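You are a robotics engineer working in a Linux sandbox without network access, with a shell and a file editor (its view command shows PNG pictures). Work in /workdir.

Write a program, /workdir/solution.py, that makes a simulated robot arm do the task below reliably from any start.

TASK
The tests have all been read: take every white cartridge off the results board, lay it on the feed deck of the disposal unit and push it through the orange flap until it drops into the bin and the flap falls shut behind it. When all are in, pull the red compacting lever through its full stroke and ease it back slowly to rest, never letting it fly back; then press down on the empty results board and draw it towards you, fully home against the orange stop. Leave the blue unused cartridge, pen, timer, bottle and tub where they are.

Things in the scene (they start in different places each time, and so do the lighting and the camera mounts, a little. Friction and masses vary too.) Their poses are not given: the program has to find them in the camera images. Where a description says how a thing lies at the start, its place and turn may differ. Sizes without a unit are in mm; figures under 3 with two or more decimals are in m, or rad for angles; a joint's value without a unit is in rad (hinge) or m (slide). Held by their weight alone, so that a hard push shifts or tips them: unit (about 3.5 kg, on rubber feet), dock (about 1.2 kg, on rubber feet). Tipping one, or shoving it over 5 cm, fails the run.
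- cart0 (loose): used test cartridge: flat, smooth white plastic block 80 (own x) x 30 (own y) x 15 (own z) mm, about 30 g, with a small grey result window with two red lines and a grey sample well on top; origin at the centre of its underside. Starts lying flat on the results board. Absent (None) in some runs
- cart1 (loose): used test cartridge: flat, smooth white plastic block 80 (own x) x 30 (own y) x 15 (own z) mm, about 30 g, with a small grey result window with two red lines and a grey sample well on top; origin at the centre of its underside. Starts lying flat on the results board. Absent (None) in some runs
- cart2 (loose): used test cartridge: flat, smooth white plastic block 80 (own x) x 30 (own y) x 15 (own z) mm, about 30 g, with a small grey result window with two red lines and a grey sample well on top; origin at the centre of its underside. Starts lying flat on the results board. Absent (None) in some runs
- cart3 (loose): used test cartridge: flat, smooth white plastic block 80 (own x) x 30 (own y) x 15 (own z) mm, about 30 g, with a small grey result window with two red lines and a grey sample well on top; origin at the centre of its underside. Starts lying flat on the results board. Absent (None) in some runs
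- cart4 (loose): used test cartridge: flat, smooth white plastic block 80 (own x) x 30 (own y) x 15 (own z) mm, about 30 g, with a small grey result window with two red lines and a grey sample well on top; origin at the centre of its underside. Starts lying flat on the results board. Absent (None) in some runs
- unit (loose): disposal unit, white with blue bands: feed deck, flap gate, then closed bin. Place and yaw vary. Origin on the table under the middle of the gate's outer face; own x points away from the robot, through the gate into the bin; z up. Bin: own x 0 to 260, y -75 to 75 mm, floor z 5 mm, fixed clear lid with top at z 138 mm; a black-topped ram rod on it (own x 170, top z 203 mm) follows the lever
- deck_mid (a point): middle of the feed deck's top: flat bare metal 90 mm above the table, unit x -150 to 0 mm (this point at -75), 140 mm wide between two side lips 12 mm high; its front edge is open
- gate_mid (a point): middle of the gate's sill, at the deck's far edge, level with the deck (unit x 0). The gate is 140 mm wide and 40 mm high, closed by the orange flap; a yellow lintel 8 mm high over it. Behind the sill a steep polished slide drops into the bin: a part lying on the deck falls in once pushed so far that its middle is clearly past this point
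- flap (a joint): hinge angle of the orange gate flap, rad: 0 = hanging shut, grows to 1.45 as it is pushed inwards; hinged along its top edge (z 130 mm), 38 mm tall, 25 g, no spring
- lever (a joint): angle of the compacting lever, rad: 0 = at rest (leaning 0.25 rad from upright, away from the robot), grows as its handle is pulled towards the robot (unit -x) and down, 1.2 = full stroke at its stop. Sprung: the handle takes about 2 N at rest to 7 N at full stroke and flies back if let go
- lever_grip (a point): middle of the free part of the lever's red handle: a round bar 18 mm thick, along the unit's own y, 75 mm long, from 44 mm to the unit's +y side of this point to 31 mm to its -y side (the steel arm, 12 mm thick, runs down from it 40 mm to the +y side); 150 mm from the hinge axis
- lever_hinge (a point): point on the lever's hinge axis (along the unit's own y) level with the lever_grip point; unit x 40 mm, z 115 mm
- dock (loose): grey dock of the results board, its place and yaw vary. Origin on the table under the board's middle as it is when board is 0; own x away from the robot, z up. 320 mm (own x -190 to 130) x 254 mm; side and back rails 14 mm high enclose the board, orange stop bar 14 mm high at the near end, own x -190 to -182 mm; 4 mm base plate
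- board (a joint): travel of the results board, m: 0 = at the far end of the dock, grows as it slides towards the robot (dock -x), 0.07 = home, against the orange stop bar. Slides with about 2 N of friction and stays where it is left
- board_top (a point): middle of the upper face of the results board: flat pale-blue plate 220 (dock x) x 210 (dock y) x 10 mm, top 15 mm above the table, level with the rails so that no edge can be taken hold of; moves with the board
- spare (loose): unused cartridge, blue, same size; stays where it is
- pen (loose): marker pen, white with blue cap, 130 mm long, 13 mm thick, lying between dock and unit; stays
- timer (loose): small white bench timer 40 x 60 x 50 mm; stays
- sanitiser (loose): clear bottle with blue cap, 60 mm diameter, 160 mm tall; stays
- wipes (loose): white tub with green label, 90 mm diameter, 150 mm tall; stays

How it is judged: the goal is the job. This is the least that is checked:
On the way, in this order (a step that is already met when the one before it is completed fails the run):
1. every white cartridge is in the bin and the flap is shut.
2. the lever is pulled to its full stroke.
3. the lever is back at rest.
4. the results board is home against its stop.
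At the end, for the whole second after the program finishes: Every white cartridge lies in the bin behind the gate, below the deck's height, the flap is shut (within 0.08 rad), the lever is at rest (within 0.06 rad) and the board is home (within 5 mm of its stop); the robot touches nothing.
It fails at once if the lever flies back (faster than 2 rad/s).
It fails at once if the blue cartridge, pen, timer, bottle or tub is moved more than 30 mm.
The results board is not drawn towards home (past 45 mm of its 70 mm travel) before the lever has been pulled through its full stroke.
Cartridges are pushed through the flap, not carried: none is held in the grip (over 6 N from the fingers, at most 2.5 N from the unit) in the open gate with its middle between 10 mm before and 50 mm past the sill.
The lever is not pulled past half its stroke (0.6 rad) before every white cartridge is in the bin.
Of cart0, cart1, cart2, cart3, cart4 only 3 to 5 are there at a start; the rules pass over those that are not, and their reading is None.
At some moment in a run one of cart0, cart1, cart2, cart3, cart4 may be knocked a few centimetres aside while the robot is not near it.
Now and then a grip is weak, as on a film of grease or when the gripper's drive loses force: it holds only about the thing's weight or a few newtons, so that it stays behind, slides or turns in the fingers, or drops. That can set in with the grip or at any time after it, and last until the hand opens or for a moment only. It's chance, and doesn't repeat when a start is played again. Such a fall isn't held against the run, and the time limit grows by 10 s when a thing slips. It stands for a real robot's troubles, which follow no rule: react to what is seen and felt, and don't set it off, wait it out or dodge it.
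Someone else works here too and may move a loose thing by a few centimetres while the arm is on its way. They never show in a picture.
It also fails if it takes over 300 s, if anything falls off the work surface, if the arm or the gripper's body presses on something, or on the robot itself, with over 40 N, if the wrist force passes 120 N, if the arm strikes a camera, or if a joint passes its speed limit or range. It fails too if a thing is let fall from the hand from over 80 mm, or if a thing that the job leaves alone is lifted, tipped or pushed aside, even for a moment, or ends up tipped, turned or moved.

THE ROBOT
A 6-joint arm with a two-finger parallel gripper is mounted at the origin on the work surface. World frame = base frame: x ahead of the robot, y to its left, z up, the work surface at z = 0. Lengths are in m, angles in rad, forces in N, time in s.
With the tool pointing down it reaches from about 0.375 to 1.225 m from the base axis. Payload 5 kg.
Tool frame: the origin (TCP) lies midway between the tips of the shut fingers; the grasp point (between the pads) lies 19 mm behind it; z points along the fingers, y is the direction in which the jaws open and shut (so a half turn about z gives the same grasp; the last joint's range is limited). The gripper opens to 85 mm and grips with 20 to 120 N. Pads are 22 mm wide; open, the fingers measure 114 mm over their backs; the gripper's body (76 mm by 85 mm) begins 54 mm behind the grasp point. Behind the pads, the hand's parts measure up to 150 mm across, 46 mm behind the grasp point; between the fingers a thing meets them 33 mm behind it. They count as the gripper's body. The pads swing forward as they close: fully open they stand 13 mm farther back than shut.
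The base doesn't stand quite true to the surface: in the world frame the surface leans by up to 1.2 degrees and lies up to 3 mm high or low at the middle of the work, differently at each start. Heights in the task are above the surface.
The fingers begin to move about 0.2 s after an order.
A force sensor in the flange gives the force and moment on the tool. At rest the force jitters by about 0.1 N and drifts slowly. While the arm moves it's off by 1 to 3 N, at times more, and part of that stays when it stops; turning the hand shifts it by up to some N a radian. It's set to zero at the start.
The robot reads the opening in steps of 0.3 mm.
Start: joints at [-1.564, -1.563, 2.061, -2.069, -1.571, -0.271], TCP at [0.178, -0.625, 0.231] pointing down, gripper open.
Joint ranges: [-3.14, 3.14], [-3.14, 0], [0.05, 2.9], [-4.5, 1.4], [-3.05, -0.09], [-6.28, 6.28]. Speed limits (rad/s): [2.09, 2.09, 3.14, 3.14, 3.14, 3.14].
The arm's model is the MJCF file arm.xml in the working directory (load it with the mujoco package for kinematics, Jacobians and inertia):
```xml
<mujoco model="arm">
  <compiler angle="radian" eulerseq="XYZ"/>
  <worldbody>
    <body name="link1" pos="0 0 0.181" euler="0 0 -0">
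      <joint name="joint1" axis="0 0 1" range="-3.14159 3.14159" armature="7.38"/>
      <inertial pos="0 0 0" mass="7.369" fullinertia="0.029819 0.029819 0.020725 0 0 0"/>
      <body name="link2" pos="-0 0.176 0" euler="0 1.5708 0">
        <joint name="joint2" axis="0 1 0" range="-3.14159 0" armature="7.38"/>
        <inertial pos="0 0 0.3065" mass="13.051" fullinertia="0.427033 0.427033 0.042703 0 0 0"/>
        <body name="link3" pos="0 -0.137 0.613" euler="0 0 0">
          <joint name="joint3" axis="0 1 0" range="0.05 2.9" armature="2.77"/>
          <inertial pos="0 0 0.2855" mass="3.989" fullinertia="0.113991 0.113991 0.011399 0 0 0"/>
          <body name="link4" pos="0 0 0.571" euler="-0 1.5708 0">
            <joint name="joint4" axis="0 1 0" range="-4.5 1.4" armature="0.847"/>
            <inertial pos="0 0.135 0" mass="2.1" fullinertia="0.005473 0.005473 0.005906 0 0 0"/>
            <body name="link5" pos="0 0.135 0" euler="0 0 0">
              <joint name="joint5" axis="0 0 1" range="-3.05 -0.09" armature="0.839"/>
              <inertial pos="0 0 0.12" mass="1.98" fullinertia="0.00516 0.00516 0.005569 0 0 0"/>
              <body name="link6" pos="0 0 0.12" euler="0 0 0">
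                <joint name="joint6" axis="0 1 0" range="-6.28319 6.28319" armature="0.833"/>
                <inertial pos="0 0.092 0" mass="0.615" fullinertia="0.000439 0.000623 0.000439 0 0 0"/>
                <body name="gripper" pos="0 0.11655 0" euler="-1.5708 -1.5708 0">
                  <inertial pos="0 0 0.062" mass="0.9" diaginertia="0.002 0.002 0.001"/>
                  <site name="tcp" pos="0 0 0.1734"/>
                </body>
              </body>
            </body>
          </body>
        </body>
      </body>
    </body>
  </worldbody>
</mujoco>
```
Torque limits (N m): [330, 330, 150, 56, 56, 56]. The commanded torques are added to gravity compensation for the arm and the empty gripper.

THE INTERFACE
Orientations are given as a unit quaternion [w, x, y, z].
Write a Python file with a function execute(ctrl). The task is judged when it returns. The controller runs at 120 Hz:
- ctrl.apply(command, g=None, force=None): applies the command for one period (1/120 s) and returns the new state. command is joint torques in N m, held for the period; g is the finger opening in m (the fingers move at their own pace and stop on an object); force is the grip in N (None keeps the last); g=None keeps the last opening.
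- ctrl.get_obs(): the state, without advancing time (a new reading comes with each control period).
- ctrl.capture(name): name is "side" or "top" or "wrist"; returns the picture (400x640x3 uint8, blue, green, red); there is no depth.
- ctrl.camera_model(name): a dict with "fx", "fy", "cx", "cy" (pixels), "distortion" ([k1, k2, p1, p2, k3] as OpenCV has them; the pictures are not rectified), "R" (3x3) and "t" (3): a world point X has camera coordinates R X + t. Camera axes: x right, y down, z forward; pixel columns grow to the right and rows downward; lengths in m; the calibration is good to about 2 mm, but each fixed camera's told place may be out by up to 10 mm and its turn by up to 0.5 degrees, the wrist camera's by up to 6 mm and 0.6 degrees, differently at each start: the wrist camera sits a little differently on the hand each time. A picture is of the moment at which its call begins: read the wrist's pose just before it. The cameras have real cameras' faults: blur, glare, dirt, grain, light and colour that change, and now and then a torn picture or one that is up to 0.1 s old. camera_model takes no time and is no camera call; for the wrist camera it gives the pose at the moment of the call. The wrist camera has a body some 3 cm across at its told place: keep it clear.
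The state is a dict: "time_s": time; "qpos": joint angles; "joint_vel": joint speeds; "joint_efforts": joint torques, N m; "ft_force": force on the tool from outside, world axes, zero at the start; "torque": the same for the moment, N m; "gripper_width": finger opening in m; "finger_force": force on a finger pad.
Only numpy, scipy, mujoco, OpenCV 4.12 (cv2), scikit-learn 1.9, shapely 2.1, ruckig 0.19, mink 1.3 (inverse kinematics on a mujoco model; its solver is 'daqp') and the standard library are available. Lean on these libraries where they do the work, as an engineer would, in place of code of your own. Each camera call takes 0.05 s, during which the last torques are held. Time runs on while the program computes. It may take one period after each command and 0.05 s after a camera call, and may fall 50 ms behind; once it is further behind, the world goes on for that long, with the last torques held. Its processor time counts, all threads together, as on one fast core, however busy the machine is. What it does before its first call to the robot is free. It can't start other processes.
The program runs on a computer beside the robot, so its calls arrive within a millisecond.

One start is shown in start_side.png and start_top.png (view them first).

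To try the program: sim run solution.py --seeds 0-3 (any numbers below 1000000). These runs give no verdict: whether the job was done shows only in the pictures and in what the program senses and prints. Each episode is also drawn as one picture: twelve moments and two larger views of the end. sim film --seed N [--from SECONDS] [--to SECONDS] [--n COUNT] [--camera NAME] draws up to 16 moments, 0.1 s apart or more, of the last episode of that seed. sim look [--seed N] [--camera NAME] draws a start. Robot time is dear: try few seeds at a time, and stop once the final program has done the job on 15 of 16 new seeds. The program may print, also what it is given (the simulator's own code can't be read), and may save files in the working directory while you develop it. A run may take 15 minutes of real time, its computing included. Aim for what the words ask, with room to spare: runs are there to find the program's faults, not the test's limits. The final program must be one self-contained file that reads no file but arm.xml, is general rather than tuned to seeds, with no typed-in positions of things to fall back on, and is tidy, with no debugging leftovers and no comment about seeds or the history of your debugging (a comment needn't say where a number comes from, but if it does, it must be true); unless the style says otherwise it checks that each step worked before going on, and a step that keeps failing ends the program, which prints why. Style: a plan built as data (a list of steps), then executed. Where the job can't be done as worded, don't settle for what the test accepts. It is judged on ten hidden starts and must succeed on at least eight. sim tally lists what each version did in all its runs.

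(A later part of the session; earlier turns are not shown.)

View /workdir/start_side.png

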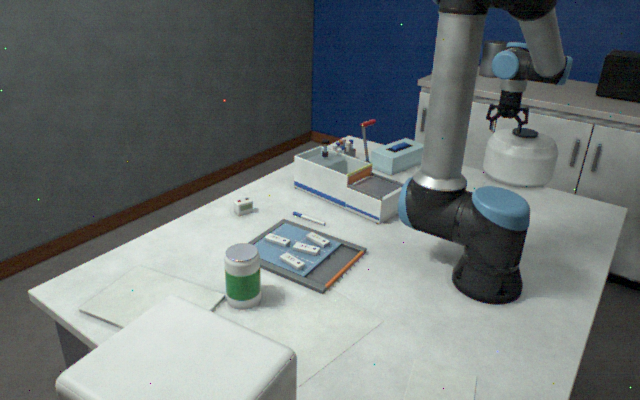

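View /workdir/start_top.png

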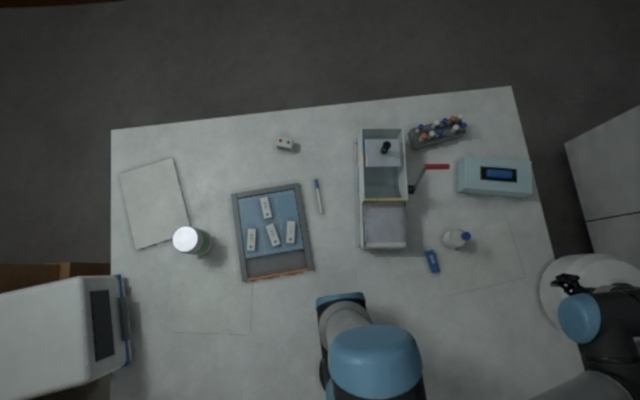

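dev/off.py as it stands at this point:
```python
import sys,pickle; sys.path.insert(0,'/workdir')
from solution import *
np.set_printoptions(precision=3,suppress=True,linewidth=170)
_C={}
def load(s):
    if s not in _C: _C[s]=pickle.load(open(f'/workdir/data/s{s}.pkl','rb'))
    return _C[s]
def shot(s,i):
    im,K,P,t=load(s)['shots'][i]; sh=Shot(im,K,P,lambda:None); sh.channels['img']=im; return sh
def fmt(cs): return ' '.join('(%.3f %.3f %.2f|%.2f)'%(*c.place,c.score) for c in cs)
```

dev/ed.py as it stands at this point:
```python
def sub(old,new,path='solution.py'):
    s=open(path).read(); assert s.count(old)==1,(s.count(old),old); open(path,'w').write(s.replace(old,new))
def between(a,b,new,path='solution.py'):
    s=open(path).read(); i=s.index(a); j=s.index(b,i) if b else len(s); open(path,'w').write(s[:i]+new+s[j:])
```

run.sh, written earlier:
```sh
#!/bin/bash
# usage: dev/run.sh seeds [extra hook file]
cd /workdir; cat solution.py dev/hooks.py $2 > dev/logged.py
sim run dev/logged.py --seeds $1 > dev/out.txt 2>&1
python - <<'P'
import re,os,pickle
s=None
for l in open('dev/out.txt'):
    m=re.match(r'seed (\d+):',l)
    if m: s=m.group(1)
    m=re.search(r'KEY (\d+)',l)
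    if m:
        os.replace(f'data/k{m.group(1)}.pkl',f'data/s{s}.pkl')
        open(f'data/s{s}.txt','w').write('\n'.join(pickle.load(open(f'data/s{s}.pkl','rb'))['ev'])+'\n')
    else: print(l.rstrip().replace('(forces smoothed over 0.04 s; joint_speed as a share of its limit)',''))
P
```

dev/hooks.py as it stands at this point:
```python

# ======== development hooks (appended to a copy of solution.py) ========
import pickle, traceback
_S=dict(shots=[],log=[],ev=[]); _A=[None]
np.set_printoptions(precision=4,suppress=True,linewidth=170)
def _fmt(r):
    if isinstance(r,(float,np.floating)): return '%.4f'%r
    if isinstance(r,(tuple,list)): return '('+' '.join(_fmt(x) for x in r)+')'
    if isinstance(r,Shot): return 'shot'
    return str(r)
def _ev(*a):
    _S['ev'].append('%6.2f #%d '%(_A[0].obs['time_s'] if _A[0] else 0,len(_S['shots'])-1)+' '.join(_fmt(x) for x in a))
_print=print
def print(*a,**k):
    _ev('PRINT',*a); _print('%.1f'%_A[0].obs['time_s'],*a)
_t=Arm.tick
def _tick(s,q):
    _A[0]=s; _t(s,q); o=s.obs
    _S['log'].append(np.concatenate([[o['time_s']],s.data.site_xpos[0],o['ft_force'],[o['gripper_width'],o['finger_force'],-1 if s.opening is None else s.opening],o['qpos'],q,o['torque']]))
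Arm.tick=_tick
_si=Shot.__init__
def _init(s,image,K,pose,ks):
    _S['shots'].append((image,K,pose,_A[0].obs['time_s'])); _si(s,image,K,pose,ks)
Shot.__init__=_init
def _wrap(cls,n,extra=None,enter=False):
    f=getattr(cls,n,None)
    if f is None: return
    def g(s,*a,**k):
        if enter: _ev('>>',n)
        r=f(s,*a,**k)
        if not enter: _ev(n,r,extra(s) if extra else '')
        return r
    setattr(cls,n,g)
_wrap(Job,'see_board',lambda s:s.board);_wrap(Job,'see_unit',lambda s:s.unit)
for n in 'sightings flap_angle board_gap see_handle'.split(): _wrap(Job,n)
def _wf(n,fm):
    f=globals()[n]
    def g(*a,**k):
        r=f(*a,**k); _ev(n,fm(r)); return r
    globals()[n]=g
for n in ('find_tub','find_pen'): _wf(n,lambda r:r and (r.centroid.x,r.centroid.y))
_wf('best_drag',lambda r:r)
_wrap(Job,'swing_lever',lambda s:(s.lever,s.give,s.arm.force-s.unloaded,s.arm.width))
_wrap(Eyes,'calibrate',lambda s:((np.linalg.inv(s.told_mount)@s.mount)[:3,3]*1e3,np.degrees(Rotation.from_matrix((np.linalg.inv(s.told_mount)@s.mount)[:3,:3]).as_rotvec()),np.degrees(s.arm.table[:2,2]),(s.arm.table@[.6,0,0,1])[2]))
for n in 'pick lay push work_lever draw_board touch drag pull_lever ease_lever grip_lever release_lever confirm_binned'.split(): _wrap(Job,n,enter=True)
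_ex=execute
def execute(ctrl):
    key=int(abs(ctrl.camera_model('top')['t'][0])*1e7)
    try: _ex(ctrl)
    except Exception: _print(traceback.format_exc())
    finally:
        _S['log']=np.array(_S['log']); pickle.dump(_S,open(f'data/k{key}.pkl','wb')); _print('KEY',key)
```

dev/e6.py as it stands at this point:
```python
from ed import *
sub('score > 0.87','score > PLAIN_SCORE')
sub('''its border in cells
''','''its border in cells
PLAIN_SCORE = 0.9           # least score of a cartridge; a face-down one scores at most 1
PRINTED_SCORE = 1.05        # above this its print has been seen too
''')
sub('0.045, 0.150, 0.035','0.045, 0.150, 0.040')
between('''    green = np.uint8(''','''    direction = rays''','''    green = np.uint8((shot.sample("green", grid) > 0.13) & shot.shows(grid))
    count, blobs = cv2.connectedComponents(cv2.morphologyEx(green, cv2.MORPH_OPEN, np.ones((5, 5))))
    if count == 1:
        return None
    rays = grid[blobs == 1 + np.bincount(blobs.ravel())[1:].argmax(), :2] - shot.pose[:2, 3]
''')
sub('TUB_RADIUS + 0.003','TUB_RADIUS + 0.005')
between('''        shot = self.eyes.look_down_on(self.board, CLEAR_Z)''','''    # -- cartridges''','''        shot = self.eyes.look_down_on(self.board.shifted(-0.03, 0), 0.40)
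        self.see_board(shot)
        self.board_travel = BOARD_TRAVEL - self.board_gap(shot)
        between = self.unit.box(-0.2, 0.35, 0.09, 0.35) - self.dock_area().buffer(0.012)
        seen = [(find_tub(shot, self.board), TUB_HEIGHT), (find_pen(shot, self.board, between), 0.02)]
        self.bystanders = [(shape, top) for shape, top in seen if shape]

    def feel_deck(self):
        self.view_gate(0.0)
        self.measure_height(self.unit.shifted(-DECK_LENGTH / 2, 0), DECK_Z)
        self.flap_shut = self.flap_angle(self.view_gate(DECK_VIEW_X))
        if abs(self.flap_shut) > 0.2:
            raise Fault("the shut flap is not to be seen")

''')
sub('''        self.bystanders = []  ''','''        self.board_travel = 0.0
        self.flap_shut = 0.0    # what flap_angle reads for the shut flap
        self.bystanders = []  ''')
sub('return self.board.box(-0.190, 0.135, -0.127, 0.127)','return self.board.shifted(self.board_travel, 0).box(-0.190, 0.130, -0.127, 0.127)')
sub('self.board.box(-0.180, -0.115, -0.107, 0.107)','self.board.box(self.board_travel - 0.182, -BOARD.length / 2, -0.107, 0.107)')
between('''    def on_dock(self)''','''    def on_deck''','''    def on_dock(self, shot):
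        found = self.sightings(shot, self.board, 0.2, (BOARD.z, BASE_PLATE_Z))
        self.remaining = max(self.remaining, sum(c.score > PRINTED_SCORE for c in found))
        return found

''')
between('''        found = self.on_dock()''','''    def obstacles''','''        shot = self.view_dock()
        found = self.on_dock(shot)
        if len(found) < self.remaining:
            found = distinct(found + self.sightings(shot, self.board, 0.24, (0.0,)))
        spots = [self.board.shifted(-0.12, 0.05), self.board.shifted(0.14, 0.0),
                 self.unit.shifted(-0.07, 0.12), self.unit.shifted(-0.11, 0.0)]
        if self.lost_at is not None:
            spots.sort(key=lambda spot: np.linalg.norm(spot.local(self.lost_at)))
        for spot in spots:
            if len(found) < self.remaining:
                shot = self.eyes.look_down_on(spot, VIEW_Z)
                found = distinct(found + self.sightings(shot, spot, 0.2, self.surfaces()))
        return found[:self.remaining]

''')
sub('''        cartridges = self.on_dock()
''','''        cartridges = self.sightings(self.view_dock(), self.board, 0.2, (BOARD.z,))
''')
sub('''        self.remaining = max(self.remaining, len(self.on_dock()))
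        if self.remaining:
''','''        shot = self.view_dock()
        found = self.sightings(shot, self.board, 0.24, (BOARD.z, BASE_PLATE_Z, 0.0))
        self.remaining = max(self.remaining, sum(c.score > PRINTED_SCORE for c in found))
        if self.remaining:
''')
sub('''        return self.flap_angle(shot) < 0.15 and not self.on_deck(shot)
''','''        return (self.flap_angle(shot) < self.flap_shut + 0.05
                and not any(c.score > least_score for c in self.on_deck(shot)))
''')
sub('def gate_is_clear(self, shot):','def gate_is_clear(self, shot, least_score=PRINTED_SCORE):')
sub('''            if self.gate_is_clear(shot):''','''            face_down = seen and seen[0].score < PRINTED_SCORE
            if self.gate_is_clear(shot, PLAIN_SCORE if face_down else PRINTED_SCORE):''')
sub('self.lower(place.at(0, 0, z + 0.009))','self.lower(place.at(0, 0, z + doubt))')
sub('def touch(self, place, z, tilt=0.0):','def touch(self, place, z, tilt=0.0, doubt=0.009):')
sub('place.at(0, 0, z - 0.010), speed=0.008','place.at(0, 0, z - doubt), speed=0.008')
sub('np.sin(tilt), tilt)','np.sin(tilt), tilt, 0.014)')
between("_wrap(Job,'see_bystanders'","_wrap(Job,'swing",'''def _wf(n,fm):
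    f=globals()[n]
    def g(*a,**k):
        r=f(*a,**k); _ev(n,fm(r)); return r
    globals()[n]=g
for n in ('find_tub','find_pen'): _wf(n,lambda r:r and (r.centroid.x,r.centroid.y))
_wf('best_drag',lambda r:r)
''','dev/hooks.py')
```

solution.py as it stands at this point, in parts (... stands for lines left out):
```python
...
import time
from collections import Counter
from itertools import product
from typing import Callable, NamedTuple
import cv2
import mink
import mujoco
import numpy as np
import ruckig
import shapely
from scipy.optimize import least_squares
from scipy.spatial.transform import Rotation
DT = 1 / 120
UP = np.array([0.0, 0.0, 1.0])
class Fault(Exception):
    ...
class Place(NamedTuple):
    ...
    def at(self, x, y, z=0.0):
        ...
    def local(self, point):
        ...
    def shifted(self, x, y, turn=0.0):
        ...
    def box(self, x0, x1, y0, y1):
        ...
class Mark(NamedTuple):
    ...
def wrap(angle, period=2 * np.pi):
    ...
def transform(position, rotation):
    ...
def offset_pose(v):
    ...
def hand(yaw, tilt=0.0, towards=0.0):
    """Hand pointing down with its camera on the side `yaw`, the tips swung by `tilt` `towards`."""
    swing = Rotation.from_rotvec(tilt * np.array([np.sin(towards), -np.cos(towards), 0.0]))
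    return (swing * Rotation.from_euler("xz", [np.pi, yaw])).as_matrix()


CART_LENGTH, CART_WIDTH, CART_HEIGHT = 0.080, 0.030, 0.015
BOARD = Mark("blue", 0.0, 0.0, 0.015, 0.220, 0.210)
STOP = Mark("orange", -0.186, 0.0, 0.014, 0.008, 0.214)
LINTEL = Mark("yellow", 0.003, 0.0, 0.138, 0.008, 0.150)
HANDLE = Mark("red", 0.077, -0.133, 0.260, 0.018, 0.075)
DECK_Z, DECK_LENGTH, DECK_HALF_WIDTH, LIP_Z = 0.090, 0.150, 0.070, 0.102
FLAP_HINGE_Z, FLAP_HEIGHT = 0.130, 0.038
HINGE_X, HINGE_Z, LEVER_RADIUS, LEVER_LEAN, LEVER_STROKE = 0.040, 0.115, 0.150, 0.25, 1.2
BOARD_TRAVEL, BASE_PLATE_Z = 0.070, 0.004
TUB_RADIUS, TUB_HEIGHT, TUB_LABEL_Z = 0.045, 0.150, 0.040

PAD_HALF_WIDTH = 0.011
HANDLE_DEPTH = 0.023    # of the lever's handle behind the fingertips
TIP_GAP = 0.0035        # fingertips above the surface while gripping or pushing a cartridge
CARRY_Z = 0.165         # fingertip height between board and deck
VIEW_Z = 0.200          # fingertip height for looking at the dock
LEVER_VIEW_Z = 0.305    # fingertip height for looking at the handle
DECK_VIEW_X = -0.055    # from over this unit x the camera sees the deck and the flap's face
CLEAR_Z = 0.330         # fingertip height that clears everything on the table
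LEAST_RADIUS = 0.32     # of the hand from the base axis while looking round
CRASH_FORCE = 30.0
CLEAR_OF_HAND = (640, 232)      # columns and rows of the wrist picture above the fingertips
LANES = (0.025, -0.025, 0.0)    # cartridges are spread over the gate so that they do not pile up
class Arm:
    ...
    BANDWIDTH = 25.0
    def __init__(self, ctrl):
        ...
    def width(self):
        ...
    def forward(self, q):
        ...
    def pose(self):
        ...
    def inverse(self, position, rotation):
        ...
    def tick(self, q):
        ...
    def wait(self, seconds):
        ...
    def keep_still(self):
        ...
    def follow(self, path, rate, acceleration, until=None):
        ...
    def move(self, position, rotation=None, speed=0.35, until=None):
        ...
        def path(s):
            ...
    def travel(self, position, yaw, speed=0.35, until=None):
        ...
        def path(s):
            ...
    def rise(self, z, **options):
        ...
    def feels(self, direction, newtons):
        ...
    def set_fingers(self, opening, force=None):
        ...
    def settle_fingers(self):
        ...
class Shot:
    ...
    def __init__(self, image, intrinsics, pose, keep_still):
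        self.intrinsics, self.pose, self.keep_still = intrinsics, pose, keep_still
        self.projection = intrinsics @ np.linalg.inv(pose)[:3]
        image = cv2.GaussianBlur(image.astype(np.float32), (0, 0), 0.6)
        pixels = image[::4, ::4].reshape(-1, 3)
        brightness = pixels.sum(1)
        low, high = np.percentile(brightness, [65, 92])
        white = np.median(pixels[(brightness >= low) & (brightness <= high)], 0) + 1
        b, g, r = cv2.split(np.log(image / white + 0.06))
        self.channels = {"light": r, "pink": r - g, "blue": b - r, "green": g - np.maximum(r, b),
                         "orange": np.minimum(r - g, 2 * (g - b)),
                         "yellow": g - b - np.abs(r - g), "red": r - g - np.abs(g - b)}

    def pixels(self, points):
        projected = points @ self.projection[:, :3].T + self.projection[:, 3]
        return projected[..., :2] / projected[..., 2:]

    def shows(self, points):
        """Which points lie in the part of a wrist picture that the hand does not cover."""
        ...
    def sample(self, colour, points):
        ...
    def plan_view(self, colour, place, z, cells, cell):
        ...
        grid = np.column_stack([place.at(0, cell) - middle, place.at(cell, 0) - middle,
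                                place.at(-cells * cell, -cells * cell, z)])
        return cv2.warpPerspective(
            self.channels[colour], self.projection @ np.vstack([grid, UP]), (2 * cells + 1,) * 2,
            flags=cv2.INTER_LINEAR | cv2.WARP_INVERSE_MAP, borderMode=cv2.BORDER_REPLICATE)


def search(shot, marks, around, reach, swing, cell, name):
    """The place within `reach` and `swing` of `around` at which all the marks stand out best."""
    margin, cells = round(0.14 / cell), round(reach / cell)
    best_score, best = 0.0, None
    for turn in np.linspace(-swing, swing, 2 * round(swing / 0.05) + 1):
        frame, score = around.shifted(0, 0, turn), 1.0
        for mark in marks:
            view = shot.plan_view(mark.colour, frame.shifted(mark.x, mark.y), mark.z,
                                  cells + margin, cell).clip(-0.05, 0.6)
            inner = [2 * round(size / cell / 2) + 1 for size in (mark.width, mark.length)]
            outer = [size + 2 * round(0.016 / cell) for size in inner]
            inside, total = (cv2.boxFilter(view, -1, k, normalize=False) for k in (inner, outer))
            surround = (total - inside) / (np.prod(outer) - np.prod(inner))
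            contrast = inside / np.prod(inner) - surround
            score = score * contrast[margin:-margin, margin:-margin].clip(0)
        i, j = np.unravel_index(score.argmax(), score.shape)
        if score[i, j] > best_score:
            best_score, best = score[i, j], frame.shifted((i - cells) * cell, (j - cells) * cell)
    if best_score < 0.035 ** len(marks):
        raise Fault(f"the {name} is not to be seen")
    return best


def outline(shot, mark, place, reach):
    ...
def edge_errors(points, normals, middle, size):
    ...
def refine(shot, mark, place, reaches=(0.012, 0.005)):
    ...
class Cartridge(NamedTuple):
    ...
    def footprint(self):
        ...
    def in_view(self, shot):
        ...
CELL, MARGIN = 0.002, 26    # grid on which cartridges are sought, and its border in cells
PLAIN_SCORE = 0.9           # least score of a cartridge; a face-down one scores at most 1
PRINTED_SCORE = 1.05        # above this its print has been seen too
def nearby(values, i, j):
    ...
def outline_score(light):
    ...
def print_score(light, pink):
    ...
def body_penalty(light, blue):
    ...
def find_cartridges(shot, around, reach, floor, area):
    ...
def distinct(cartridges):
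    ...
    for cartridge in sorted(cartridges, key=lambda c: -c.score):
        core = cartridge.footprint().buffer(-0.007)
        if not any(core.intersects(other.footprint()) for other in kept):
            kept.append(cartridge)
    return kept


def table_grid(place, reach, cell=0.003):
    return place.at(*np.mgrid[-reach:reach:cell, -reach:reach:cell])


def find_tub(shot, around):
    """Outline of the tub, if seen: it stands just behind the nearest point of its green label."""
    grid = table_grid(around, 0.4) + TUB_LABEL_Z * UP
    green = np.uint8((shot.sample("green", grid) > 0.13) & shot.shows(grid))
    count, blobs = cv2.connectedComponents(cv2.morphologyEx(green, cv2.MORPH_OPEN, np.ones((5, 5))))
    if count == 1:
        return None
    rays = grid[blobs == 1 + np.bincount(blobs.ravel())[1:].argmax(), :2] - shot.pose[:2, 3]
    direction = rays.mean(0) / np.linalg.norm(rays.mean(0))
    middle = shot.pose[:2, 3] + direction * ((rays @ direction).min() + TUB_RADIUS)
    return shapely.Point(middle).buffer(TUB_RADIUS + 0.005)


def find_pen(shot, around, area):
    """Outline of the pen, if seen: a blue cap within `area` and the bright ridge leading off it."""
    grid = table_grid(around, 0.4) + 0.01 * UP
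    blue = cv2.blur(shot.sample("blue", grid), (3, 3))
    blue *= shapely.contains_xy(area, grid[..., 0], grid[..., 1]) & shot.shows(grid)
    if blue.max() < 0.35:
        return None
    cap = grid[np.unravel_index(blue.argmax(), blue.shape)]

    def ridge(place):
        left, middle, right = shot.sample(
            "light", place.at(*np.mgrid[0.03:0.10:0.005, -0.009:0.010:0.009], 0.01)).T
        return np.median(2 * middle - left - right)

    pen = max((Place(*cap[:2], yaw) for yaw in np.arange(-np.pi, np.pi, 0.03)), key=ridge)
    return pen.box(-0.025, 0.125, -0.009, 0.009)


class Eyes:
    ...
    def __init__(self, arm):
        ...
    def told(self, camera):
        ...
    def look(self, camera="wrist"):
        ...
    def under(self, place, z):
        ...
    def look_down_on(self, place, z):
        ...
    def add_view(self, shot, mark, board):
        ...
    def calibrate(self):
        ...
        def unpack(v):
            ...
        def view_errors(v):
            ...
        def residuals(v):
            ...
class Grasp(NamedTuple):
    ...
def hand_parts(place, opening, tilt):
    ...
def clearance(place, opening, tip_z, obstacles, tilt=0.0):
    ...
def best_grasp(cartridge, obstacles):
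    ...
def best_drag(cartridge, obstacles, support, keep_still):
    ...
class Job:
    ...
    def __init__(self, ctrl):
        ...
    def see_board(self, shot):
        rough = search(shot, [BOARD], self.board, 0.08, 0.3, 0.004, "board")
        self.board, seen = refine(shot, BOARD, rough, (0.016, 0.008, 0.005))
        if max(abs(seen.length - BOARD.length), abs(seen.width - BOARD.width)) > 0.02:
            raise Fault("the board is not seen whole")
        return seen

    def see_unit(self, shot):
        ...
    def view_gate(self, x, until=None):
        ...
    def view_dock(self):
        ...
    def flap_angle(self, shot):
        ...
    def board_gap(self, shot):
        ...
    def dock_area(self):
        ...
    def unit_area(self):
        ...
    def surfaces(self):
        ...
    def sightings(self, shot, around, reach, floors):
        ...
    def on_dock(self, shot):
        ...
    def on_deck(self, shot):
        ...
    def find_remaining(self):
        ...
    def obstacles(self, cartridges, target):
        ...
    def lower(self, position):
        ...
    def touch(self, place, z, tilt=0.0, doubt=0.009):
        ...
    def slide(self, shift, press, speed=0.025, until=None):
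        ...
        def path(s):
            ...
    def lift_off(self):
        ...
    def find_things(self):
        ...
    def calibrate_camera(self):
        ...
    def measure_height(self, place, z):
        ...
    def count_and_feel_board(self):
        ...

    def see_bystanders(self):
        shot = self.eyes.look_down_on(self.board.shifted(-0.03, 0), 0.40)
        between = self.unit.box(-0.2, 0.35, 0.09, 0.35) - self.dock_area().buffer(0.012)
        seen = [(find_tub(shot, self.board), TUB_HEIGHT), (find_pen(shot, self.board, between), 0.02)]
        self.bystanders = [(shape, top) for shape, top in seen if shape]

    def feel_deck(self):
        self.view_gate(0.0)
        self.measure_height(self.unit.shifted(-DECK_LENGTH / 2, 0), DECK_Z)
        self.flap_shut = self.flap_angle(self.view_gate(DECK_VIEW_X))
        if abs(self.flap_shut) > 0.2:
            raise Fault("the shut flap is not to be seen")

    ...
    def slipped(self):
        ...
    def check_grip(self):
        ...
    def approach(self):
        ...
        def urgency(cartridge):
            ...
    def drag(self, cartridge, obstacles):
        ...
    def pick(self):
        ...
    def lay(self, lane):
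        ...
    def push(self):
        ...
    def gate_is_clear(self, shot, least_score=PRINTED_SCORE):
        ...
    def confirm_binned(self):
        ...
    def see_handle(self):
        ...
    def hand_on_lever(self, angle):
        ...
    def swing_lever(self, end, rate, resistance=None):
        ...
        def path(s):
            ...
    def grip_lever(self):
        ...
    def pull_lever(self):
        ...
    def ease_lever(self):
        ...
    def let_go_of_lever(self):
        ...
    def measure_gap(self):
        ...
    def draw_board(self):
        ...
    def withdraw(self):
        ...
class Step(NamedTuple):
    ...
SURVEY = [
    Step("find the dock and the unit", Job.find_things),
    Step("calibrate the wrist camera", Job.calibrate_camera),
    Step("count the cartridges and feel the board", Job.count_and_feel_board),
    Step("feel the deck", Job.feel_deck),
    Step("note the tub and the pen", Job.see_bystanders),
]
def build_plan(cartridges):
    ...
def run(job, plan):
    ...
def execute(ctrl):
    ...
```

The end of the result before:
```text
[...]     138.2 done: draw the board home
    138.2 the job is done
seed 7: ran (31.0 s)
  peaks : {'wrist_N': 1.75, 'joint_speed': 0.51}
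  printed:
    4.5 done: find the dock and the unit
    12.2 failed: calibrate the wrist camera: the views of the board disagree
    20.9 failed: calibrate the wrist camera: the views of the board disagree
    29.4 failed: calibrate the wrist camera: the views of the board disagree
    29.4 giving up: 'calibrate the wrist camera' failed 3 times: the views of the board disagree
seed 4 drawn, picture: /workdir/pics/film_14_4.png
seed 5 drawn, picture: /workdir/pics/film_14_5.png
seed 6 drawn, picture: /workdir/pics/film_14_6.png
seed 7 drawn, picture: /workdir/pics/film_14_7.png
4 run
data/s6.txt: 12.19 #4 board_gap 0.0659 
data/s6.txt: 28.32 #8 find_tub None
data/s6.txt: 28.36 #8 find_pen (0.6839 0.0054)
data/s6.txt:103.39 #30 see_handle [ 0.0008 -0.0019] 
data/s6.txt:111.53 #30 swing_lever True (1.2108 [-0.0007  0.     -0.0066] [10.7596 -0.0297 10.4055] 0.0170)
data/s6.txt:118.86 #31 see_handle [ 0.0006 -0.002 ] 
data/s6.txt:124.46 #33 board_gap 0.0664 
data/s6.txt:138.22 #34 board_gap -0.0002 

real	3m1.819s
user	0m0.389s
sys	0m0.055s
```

```bash
cd /workdir; cat data/s4.txt data/s5.txt; head -7 data/s7.txt; cat > dev/t6.py <<'E'
from off import *
R=[]
for a in sys.argv[1:]:
    s,i=map(int,a.split(':')); sh=shot(s,i); im=sh.channels['img']; im=np.clip(im*(215/np.percentile(im,90)),0,255)
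    sl=np.s_[0:250,130:500]
    R.append(np.hstack([im[sl],np.repeat(np.clip(sh.channels['blue'][sl]*300+40,0,255)[...,None],3,2)]).astype(np.uint8))
cv2.imwrite('m.png',np.vstack([np.hstack(R[k:k+2]) for k in range(0,len(R),2)]))
E
python dev/t6.py 4:1 4:2 5:1 6:8 7:1 7:2 7:3 7:4
```

View /workdir/m.png

```text
  4.57 #0 PRINT done: find the dock and the unit
  5.90 #1 see_board (blue 0.0000 0.0000 0.0150 0.2272 0.1923) (0.5792 0.2846 0.0238)
  7.12 #2 PRINT failed: calibrate the wrist camera: the board is not seen whole
  8.33 #3 PRINT failed: calibrate the wrist camera: the board is not seen whole
  8.93 #4 PRINT failed: calibrate the wrist camera: the board is not seen whole
  8.93 #4 PRINT giving up: 'calibrate the wrist camera' failed 3 times: the board is not seen whole
  4.72 #0 PRINT done: find the dock and the unit
  6.06 #1 PRINT failed: calibrate the wrist camera: the board is not seen whole
  7.01 #2 PRINT failed: calibrate the wrist camera: the board is not seen whole
  7.54 #3 PRINT failed: calibrate the wrist camera: the board is not seen whole
  7.54 #3 PRINT giving up: 'calibrate the wrist camera' failed 3 times: the board is not seen whole
  4.50 #0 PRINT done: find the dock and the unit
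  5.83 #1 see_board (blue 0.0000 0.0000 0.0150 0.2323 0.2181) (0.5890 0.2065 0.0388)
  7.07 #2 see_board (blue 0.0000 0.0000 0.0150 0.2313 0.2178) (0.5870 0.2084 0.0385)
  9.97 #3 see_board (blue 0.0000 0.0000 0.0150 0.2315 0.2162) (0.5353 0.2109 0.0422)
 12.01 #4 see_board (blue 0.0000 0.0000 0.0150 0.2370 0.1986) (0.5506 0.2220 0.3706)
 12.16 #4 calibrate 0.0394 ([-1.8469 -1.1489 -0.7075] [ 0.0893 -0.0872 -0.0192] [0.0625 0.03  ] -0.0001)
 12.16 #4 PRINT failed: calibrate the wrist camera: the views of the board disagree
```

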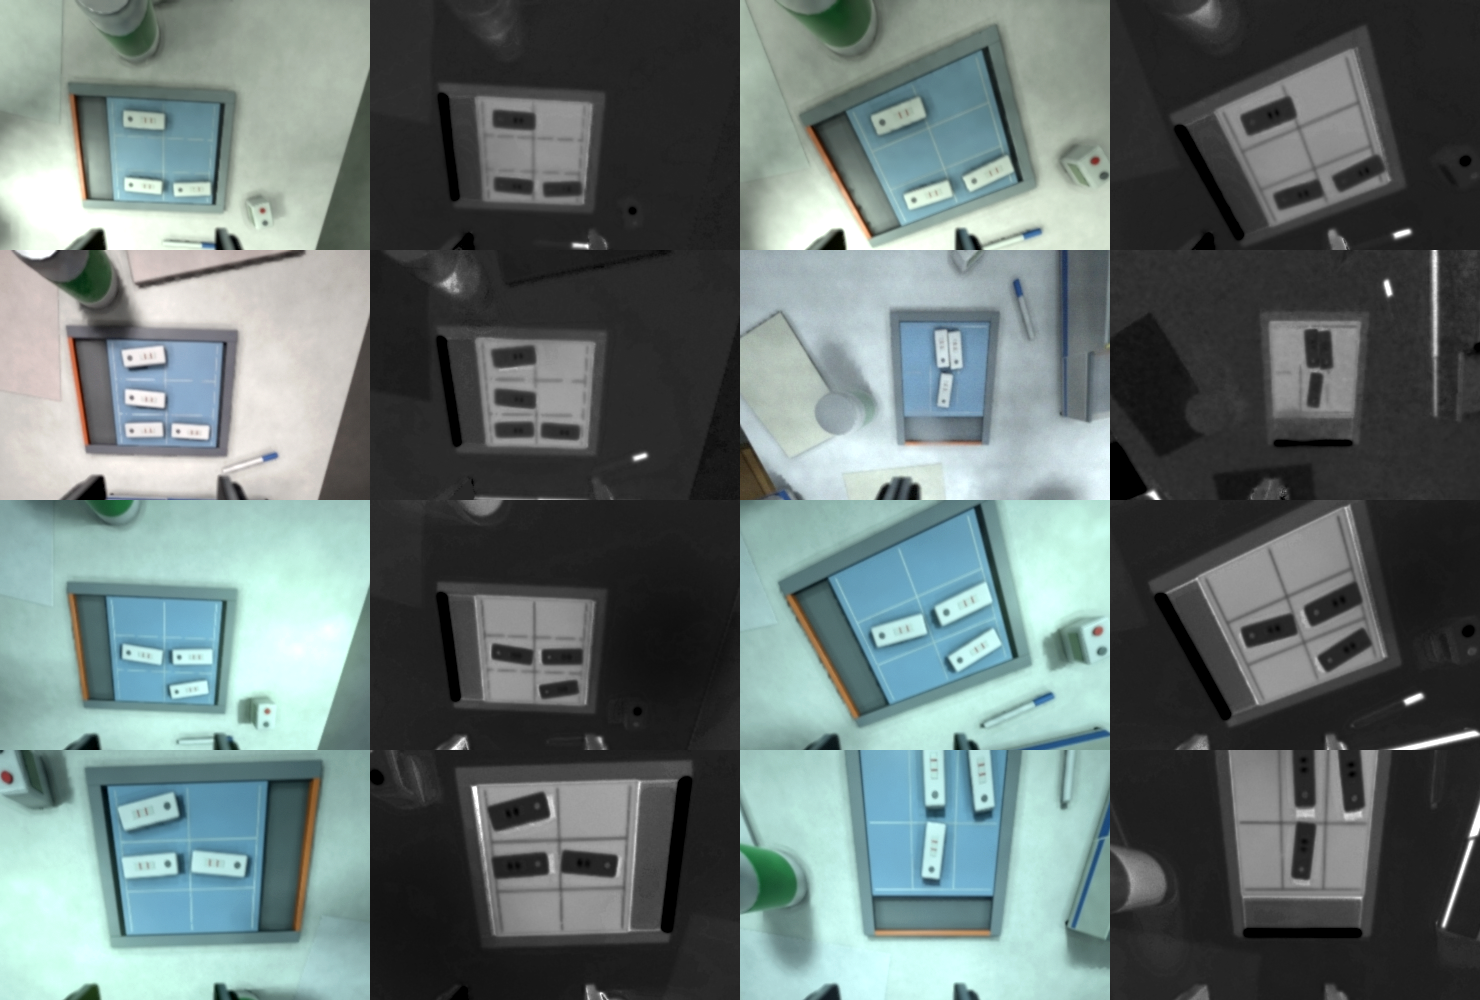

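```bash
cd /workdir; cat > dev/e8.py <<'E'
from ed import *
sub('BOARD = Mark("blue"','BOARD = Mark("pale blue"')
between('''        b, g, r = cv2.split(np.log''','''    def pixels''','''        image /= white
        b, g, r = cv2.split(np.log(image + 0.06))
        self.channels = {"light": r, "pink": r - g, "blue": b - r,
                         "pale blue": image[..., 0] - image[..., 2],
                         "green": g - np.maximum(r, b), "orange": np.minimum(r - g, 2 * (g - b)),
                         "yellow": g - b - np.abs(r - g), "red": r - g - np.abs(g - b)}

''')
between('''            inner = [2''','''        i, j = np.unravel_index(score''','''            size = np.array([2 * round(side / cell / 2) + 1 for side in (mark.width, mark.length)])
            band = 2 * round(0.012 / cell)
            contrast = ring_mean(view, size, size - band) - ring_mean(view, size + band, size)
            score = score * contrast[margin:-margin, margin:-margin].clip(0)
''')
sub('''def search(''','''def ring_mean(view, outer, inner):
    """Mean over a box round each cell, leaving out an inner box if that has any size."""
    total = cv2.boxFilter(view, -1, outer.tolist(), normalize=False)
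    if inner.min() <= 0:
        return total / outer.prod()
    core = cv2.boxFilter(view, -1, inner.tolist(), normalize=False)
    return (total - core) / (outer.prod() - inner.prod())


def search(''')
sub('0.08, 0.3, 0.004, "board")','0.08, 0.3, 0.0025, "board")')
sub('rough, (0.016, 0.008, 0.005))','rough, (0.007, 0.004))')
sub('abs(seen.width - BOARD.width)) > 0.02','abs(seen.width - BOARD.width)) > 0.012')
sub('best_score < 0.035 **','best_score < 0.025 **')
between('def find_pen','    def ridge','''def strongest(shot, colour, least, around, area, z):
    """The point of `area` at the height z that has most of a colour, if that is enough."""
    grid = table_grid(around, z)
    values = cv2.blur(shot.sample(colour, grid), (3, 3))
    values *= shapely.contains_xy(area, grid[..., 0], grid[..., 1]) & shot.shows(grid)
    return grid[np.unravel_index(values.argmax(), values.shape)] if values.max() > least else None


def find_timer(shot, around, area):
    """A circle that holds the timer, if its red button is seen within `area`."""
    button = strongest(shot, "red", 0.1, around, area, TIMER_HEIGHT)
    return None if button is None else shapely.Point(button[:2]).buffer(0.055)


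def find_pen(shot, around, area):
    """Outline of the pen, if seen: a blue cap within `area` and the bright ridge leading off it."""
    cap = strongest(shot, "blue", 0.3, around, area, 0.01)
    if cap is None:
        return None

''')
between('def table_grid','def find_tub','''def table_grid(place, z):
    return place.at(*np.mgrid[-0.4:0.4:0.003, -0.4:0.4:0.003], z)


''')
sub('table_grid(around, 0.4) + TUB_LABEL_Z * UP','table_grid(around, TUB_LABEL_Z)')
sub('''0.150, 0.040
''','''0.150, 0.040
TIMER_HEIGHT, PEN_HEIGHT = 0.050, 0.015
''')
between('''        shot = self.eyes.look_down_on(self.board.shifted(-0.03, 0), 0.40)''','''    def feel_deck''','''        """Only those near enough to the dock to be in these pictures can be in the hand's way."""
        high = self.eyes.look_down_on(self.board.shifted(-0.01, 0), 0.40)
        low = self.view_dock()
        area = self.unit.box(-0.2, 0.45, 0.09, 0.6) - self.dock_area().buffer(0.012)
        seen = [(find_tub(high, self.board), TUB_HEIGHT), (find_tub(low, self.board), TUB_HEIGHT),
                (find_pen(high, self.board, area), PEN_HEIGHT),
                (find_timer(high, self.board, area), TIMER_HEIGHT)]
        self.bystanders = [(shape, top) for shape, top in seen if shape]

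''')
sub("('find_tub','find_pen')","('find_tub','find_pen','find_timer')",'dev/hooks.py')
E
python dev/e8.py; cat > dev/t7.py <<'E'
from off import *
import solution,inspect
exec(inspect.getsource(search).replace('    return best','    SC.append(best_score**(1/len(marks))); return best'),solution.__dict__); solution.SC=SC=[]
rng=np.random.default_rng(0)
for s in sys.argv[1:]:
    top=shot(s,0); b=solution.search(top,[BOARD,STOP],Place(.7,0,0),.5,1.,.005,'d'); u=solution.search(top,[LINTEL,HANDLE],Place(.7,0,0),.5,1.,.005,'u')
    print(s,'top',np.array(b),np.array(u),np.array(SC[-2:]))
    for i in range(1,min(6,len(load(s)['shots']))):
        R=[]
        for k in range(4):
            j=Job.__new__(Job); j.board=b.shifted(*rng.uniform(-.04,.04,2),rng.uniform(-.15,.15))
            try: m=j.see_board(shot(s,i)); R.append([*j.board,m.length,m.width,SC[-1],j.board_gap(shot(s,i))])
            except Fault as f: print('   ',i,f)
        if R: print('   ',i,np.mean(R,0).round(4).tolist(),'spread',np.ptp(R,axis=0)[:3])
E
python dev/t7.py 1 2 3 4 5 6 7
```

```text
1 top [ 0.543  0.153 -0.3  ] [ 0.523 -0.138  0.1  ] [0.084 0.179]
    1 [0.5396, 0.1426, -0.2736, 0.2229, 0.2117, 0.1554, 0.0616] spread [0.    0.    0.001]
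    2 [0.5392, 0.1446, -0.2754, 0.2217, 0.2116, 0.1628, 0.0627] spread [0. 0. 0.]
    3 [0.5487, 0.1482, -0.273, 0.2211, 0.211, 0.1547, 0.0622] spread [0. 0. 0.]
    4 [0.5418, 0.1501, -0.2761, 0.2215, 0.2117, 0.1752, 0.061] spread [0. 0. 0.]
    5 [0.5446, 0.1458, -0.2742, 0.2232, 0.2134, 0.1756, 0.0608] spread [0.    0.    0.001]
2 top [ 0.616  0.164 -0.35 ] [ 0.548 -0.186  0.1  ] [0.103 0.144]
    1 [0.607, 0.1573, -0.357, 0.2199, 0.2084, 0.1451, 0.0659] spread [0. 0. 0.]
    2 [0.6051, 0.1568, -0.3562, 0.2197, 0.2097, 0.1638, 0.0667] spread [0. 0. 0.]
    3 [0.6048, 0.1688, -0.3562, 0.2203, 0.2096, 0.1504, 0.0674] spread [0. 0. 0.]
    4 [0.5992, 0.162, -0.3561, 0.2203, 0.2091, 0.1487, 0.0653] spread [0. 0. 0.]
    5 [0.6055, 0.1629, -0.3521, 0.2196, 0.2083, 0.1503, 0.066] spread [0. 0. 0.]
3 top [0.509 0.282 0.25 ] [ 0.471 -0.222  0.05 ] [0.102 0.131]
    1 [0.5102, 0.2911, 0.276, 0.2218, 0.2115, 0.1791, 0.0621] spread [0.    0.    0.001]
    2 [0.5102, 0.2911, 0.2763, 0.221, 0.2108, 0.2011, 0.0625] spread [0. 0. 0.]
    3 [0.5102, 0.2935, 0.2747, 0.221, 0.2106, 0.1825, 0.0625] spread [0. 0. 0.]
    4 [0.5093, 0.2919, 0.2755, 0.2207, 0.2104, 0.2013, 0.0622] spread [0. 0. 0.]
    5 [0.5102, 0.2922, 0.2774, 0.2213, 0.211, 0.1937, 0.064] spread [0.    0.    0.001]
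4 top [0.585 0.24  0.   ] [ 0.564 -0.152 -0.1  ] [0.09  0.139]
    1 [0.5791, 0.24, 0.031, 0.2209, 0.2095, 0.1473, 0.0575] spread [0.    0.    0.001]
    2 [0.5778, 0.2403, 0.0316, 0.2187, 0.2086, 0.1397, 0.0577] spread [0.    0.    0.001]
    3 [0.5799, 0.2399, 0.0296, 0.2205, 0.2095, 0.1475, 0.0582] spread [0. 0. 0.]
    4 [0.5791, 0.24, 0.0301, 0.2206, 0.2092, 0.1474, 0.0577] spread [0.    0.    0.001]
5 top [0.595 0.3   0.   ] [ 0.589 -0.019 -0.05 ] [0.056 0.138]
    1 [0.5918, 0.3059, 0.0056, 0.2216, 0.2102, 0.1858, 0.0599] spread [0. 0. 0.]
    2 [0.591, 0.3061, 0.0037, 0.2212, 0.2092, 0.1812, 0.0599] spread [0. 0. 0.]
    3 [0.5916, 0.3062, 0.0046, 0.2213, 0.2098, 0.1816, 0.0598] spread [0. 0. 0.]
6 top [ 0.605  0.215 -0.25 ] [ 0.557 -0.148 -0.05 ] [0.101 0.129]
    1 [0.6023, 0.2175, -0.2537, 0.2262, 0.2158, 0.1107, 0.0681] spread [0.    0.    0.001]
    2 [0.6033, 0.218, -0.2555, 0.2254, 0.2158, 0.1251, 0.0693] spread [0.    0.    0.001]
    3 [0.6007, 0.2223, -0.255, 0.2245, 0.2129, 0.1044, 0.0688] spread [0.    0.    0.001]
    4 [0.601, 0.2191, -0.252, 0.2245, 0.2152, 0.1305, 0.0685] spread [0. 0. 0.]
    5 [0.6025, 0.2202, -0.2507, 0.2245, 0.2151, 0.1297, 0.0677] spread [0.    0.    0.001]
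7 top [0.594 0.21  0.05 ] [ 0.573 -0.144 -0.05 ] [0.103 0.156]
    1 [0.588, 0.2066, 0.0399, 0.2272, 0.2162, 0.1652, 0.055] spread [0. 0. 0.]
    2 [0.5865, 0.2084, 0.0375, 0.2272, 0.2165, 0.1639, 0.0556] spread [0. 0. 0.]
    3 [0.5888, 0.2131, 0.0391, 0.2265, 0.2152, 0.1641, 0.0557] spread [0.    0.    0.003]
    4 [0.5836, 0.2117, 0.0381, 0.2217, 0.2155, 0.1331, 0.0575] spread [0.002 0.    0.002]
    5 [0.5863, 0.2076, 0.0377, 0.2293, 0.2166, 0.1584, 0.0552] spread [0.    0.    0.001]
```

```bash
cd /workdir; cat > dev/e9.py <<'E'
from ed import *
sub('abs(seen.width - BOARD.width)) > 0.012','abs(seen.width - BOARD.width)) > 0.016')
sub('STOP = Mark("orange", -0.186, 0.0, 0.014, 0.008, 0.214)','STOP = Mark("orange", -0.179, 0.0, 0.014, 0.020, 0.214)     # widened: the board\'s start varies')
E
python dev/e9.py; python dev/t7.py 1 2 3 4 5 6 7 | grep top; time dev/run.sh 4,5,7,8 | grep -v "done: "; grep -H -E "board_gap|swing_lever True|see_handle|find_|calibrate 0" data/s[4578].txt
```

```text
1 top [ 0.538  0.155 -0.3  ] [ 0.523 -0.138  0.1  ] [0.085 0.179]
2 top [ 0.611  0.165 -0.35 ] [ 0.548 -0.186  0.1  ] [0.098 0.144]
3 top [0.505 0.28  0.25 ] [ 0.471 -0.222  0.05 ] [0.096 0.131]
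4 top [0.578 0.244 0.05 ] [ 0.564 -0.152 -0.1  ] [0.097 0.139]
5 top [0.59 0.3  0.  ] [ 0.589 -0.019 -0.05 ] [0.056 0.138]
6 top [ 0.596  0.218 -0.25 ] [ 0.557 -0.148 -0.05 ] [0.092 0.129]
7 top [0.589 0.21  0.05 ] [ 0.573 -0.144 -0.05 ] [0.11  0.156]
seed 4: ran (128.96 s, 0.05 s of it while the program computed)
  peaks : {'wrist_N': 16.25, 'joint_speed': 0.49}
  printed:
    127.4 the job is done
seed 5: ran (145.41 s, 0.15 s of it while the program computed)
  peaks : {'wrist_N': 16.16, 'joint_speed': 0.49}; upsets: ['cart4 knocked at 61.9 s']
  printed:
    143.8 the job is done
seed 7: ran (128.45 s, 0.1 s of it while the program computed)
  peaks : {'wrist_N': 16.28, 'joint_speed': 0.5}; upsets: ['cart2 knocked at 45.3 s']
  printed:
    126.8 the job is done
seed 8: ran (155.15 s, 0.3 s of it while the program computed)
  peaks : {'wrist_N': 16.99, 'joint_speed': 0.51}; upsets: ['cart4 knocked at 18.6 s', 'unit was moved 16 mm at 19.9 s']
  printed:
    153.6 the job is done
seed 4 drawn, picture: /workdir/pics/film_18_4.png
seed 5 drawn, picture: /workdir/pics/film_18_5.png
seed 7 drawn, picture: /workdir/pics/film_18_7.png
seed 8 drawn, picture: /workdir/pics/film_18_8.png
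4 run
data/s4.txt: 12.39 #4 calibrate 0.0004 ([-0.0545  1.7757 -2.3626] [ 0.2376 -0.0987  0.272 ] [0.5938 0.2538] -0.0007)
data/s4.txt: 12.43 #4 board_gap 0.0581 
data/s4.txt: 18.95 #5 calibrate 0.0005 ([-0.0068  2.7259 -5.3961] [ 0.2394 -0.1044  0.2567] [0.4922 0.2221] 0.0029)
data/s4.txt: 25.31 #6 calibrate 0.0005 ([-0.0216  2.7048 -5.4238] [ 0.2356 -0.1031  0.2592] [0.509  0.2678] 0.0031)
data/s4.txt: 29.89 #9 find_tub (0.5148 0.4542)
data/s4.txt: 29.90 #9 find_tub (0.5173 0.4501)
data/s4.txt: 29.95 #9 find_pen (0.6439 0.0281)
data/s4.txt: 29.95 #9 find_timer (0.7959 0.1433)
data/s4.txt: 92.83 #28 see_handle [-0.0023 -0.0018] 
data/s4.txt:101.17 #28 swing_lever True (1.2202 [-0.0012  0.     -0.0076] [ 9.5023 -0.0251  8.5469] 0.0170)
data/s4.txt:108.52 #29 see_handle [-0.0022 -0.0016] 
data/s4.txt:114.14 #31 board_gap 0.0589 
data/s4.txt:127.36 #32 board_gap 0.0002 
data/s5.txt: 12.53 #4 calibrate 0.0005 ([-4.0625  2.9786  1.1888] [-0.0418  0.1262 -0.0505] [ 0.1828 -0.6918] -0.0035)
data/s5.txt: 12.57 #4 board_gap 0.0616 
data/s5.txt: 19.14 #5 calibrate 0.0005 ([-3.9968  3.9832 -2.0251] [-0.0397  0.1165 -0.0617] [ 0.0974 -0.7259] 0.0002)
data/s5.txt: 25.57 #6 calibrate 0.0005 ([-3.8934  4.0599 -1.8947] [-0.0255  0.1043 -0.0716] [-0.0007 -0.972 ] -0.0014)
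data/s5.txt: 29.99 #9 find_tub (0.4587 0.5030)
data/s5.txt: 30.00 #9 find_tub (0.4620 0.5006)
data/s5.txt: 30.04 #9 find_pen (0.7817 0.1593)
data/s5.txt: 30.04 #9 find_timer None
data/s5.txt:109.71 #33 see_handle [ 0.0009 -0.0013] 
data/s5.txt:117.91 #33 swing_lever True (1.2135 [ 0.0008  0.     -0.0058] [9.1835 0.3801 7.677 ] 0.0170)
data/s5.txt:125.23 #34 see_handle [ 0.0006 -0.0015] 
data/s5.txt:130.66 #36 board_gap 0.0623 
data/s5.txt:143.81 #37 board_gap -0.0003 
data/s7.txt: 12.42 #4 calibrate 0.0006 ([ 1.354  -1.0293  1.0861] [ 0.3353 -0.1419  0.23  ] [-0.3278 -0.7364] -0.0019)
data/s7.txt: 12.45 #4 board_gap 0.0556 
data/s7.txt: 18.77 #5 calibrate 0.0006 ([ 1.4243 -0.1506 -2.0701] [ 0.3222 -0.1494  0.2078] [-0.3204 -0.797 ] 0.0019)
data/s7.txt: 25.25 #6 calibrate 0.0006 ([ 1.4774 -0.0315 -2.0591] [ 0.3387 -0.1518  0.1975] [-0.3453 -0.9729] 0.0011)
data/s7.txt: 29.74 #9 find_tub (0.4970 0.4693)
data/s7.txt: 29.75 #9 find_tub (0.4976 0.4664)
data/s7.txt: 29.79 #9 find_pen (0.6912 0.0119)
data/s7.txt: 29.79 #9 find_timer (0.8123 0.1149)
data/s7.txt: 92.03 #28 see_handle [ 0.     -0.0007] 
data/s7.txt:100.23 #28 swing_lever True (1.2132 [ 0.0006  0.     -0.0053] [10.4242 -0.6862  8.4052] 0.0170)
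data/s7.txt:107.58 #29 see_handle [ 0.0002 -0.0006] 
data/s7.txt:113.23 #31 board_gap 0.0578 
data/s7.txt:126.85 #32 board_gap -0.0003 
data/s8.txt: 12.09 #4 calibrate 0.0004 ([ 0.0894 -0.0343 -0.5752] [ 0.3585 -0.0895 -0.075 ] [0.1543 0.1106] -0.0002)
data/s8.txt: 12.12 #4 board_gap 0.0581 
data/s8.txt: 18.98 #5 calibrate 0.0004 ([ 0.0963  0.0412 -0.8205] [ 0.3584 -0.0905 -0.0759] [0.1511 0.106 ] 0.0001)
data/s8.txt: 25.84 #7 calibrate 0.0004 ([ 0.0784  0.0299 -0.8508] [ 0.3558 -0.0889 -0.073 ] [0.1642 0.1534] 0.0002)
data/s8.txt: 30.14 #10 find_tub (0.4920 0.4670)
data/s8.txt: 30.15 #10 find_tub (0.4914 0.4663)
data/s8.txt: 30.16 #10 find_pen None
data/s8.txt: 30.17 #10 find_timer None
data/s8.txt:119.66 #36 see_handle [ 0.0015 -0.0032] 
data/s8.txt:127.78 #36 swing_lever True (1.2095 [-0.0002  0.     -0.0053] [9.7259 0.9308 8.3689] 0.0170)
data/s8.txt:135.12 #37 see_handle [ 0.0015 -0.0033] 
data/s8.txt:140.41 #39 board_gap 0.0593 
data/s8.txt:153.55 #40 board_gap -0.0004 

real	5m34.907s
user	0m0.506s
sys	0m0.151s
```

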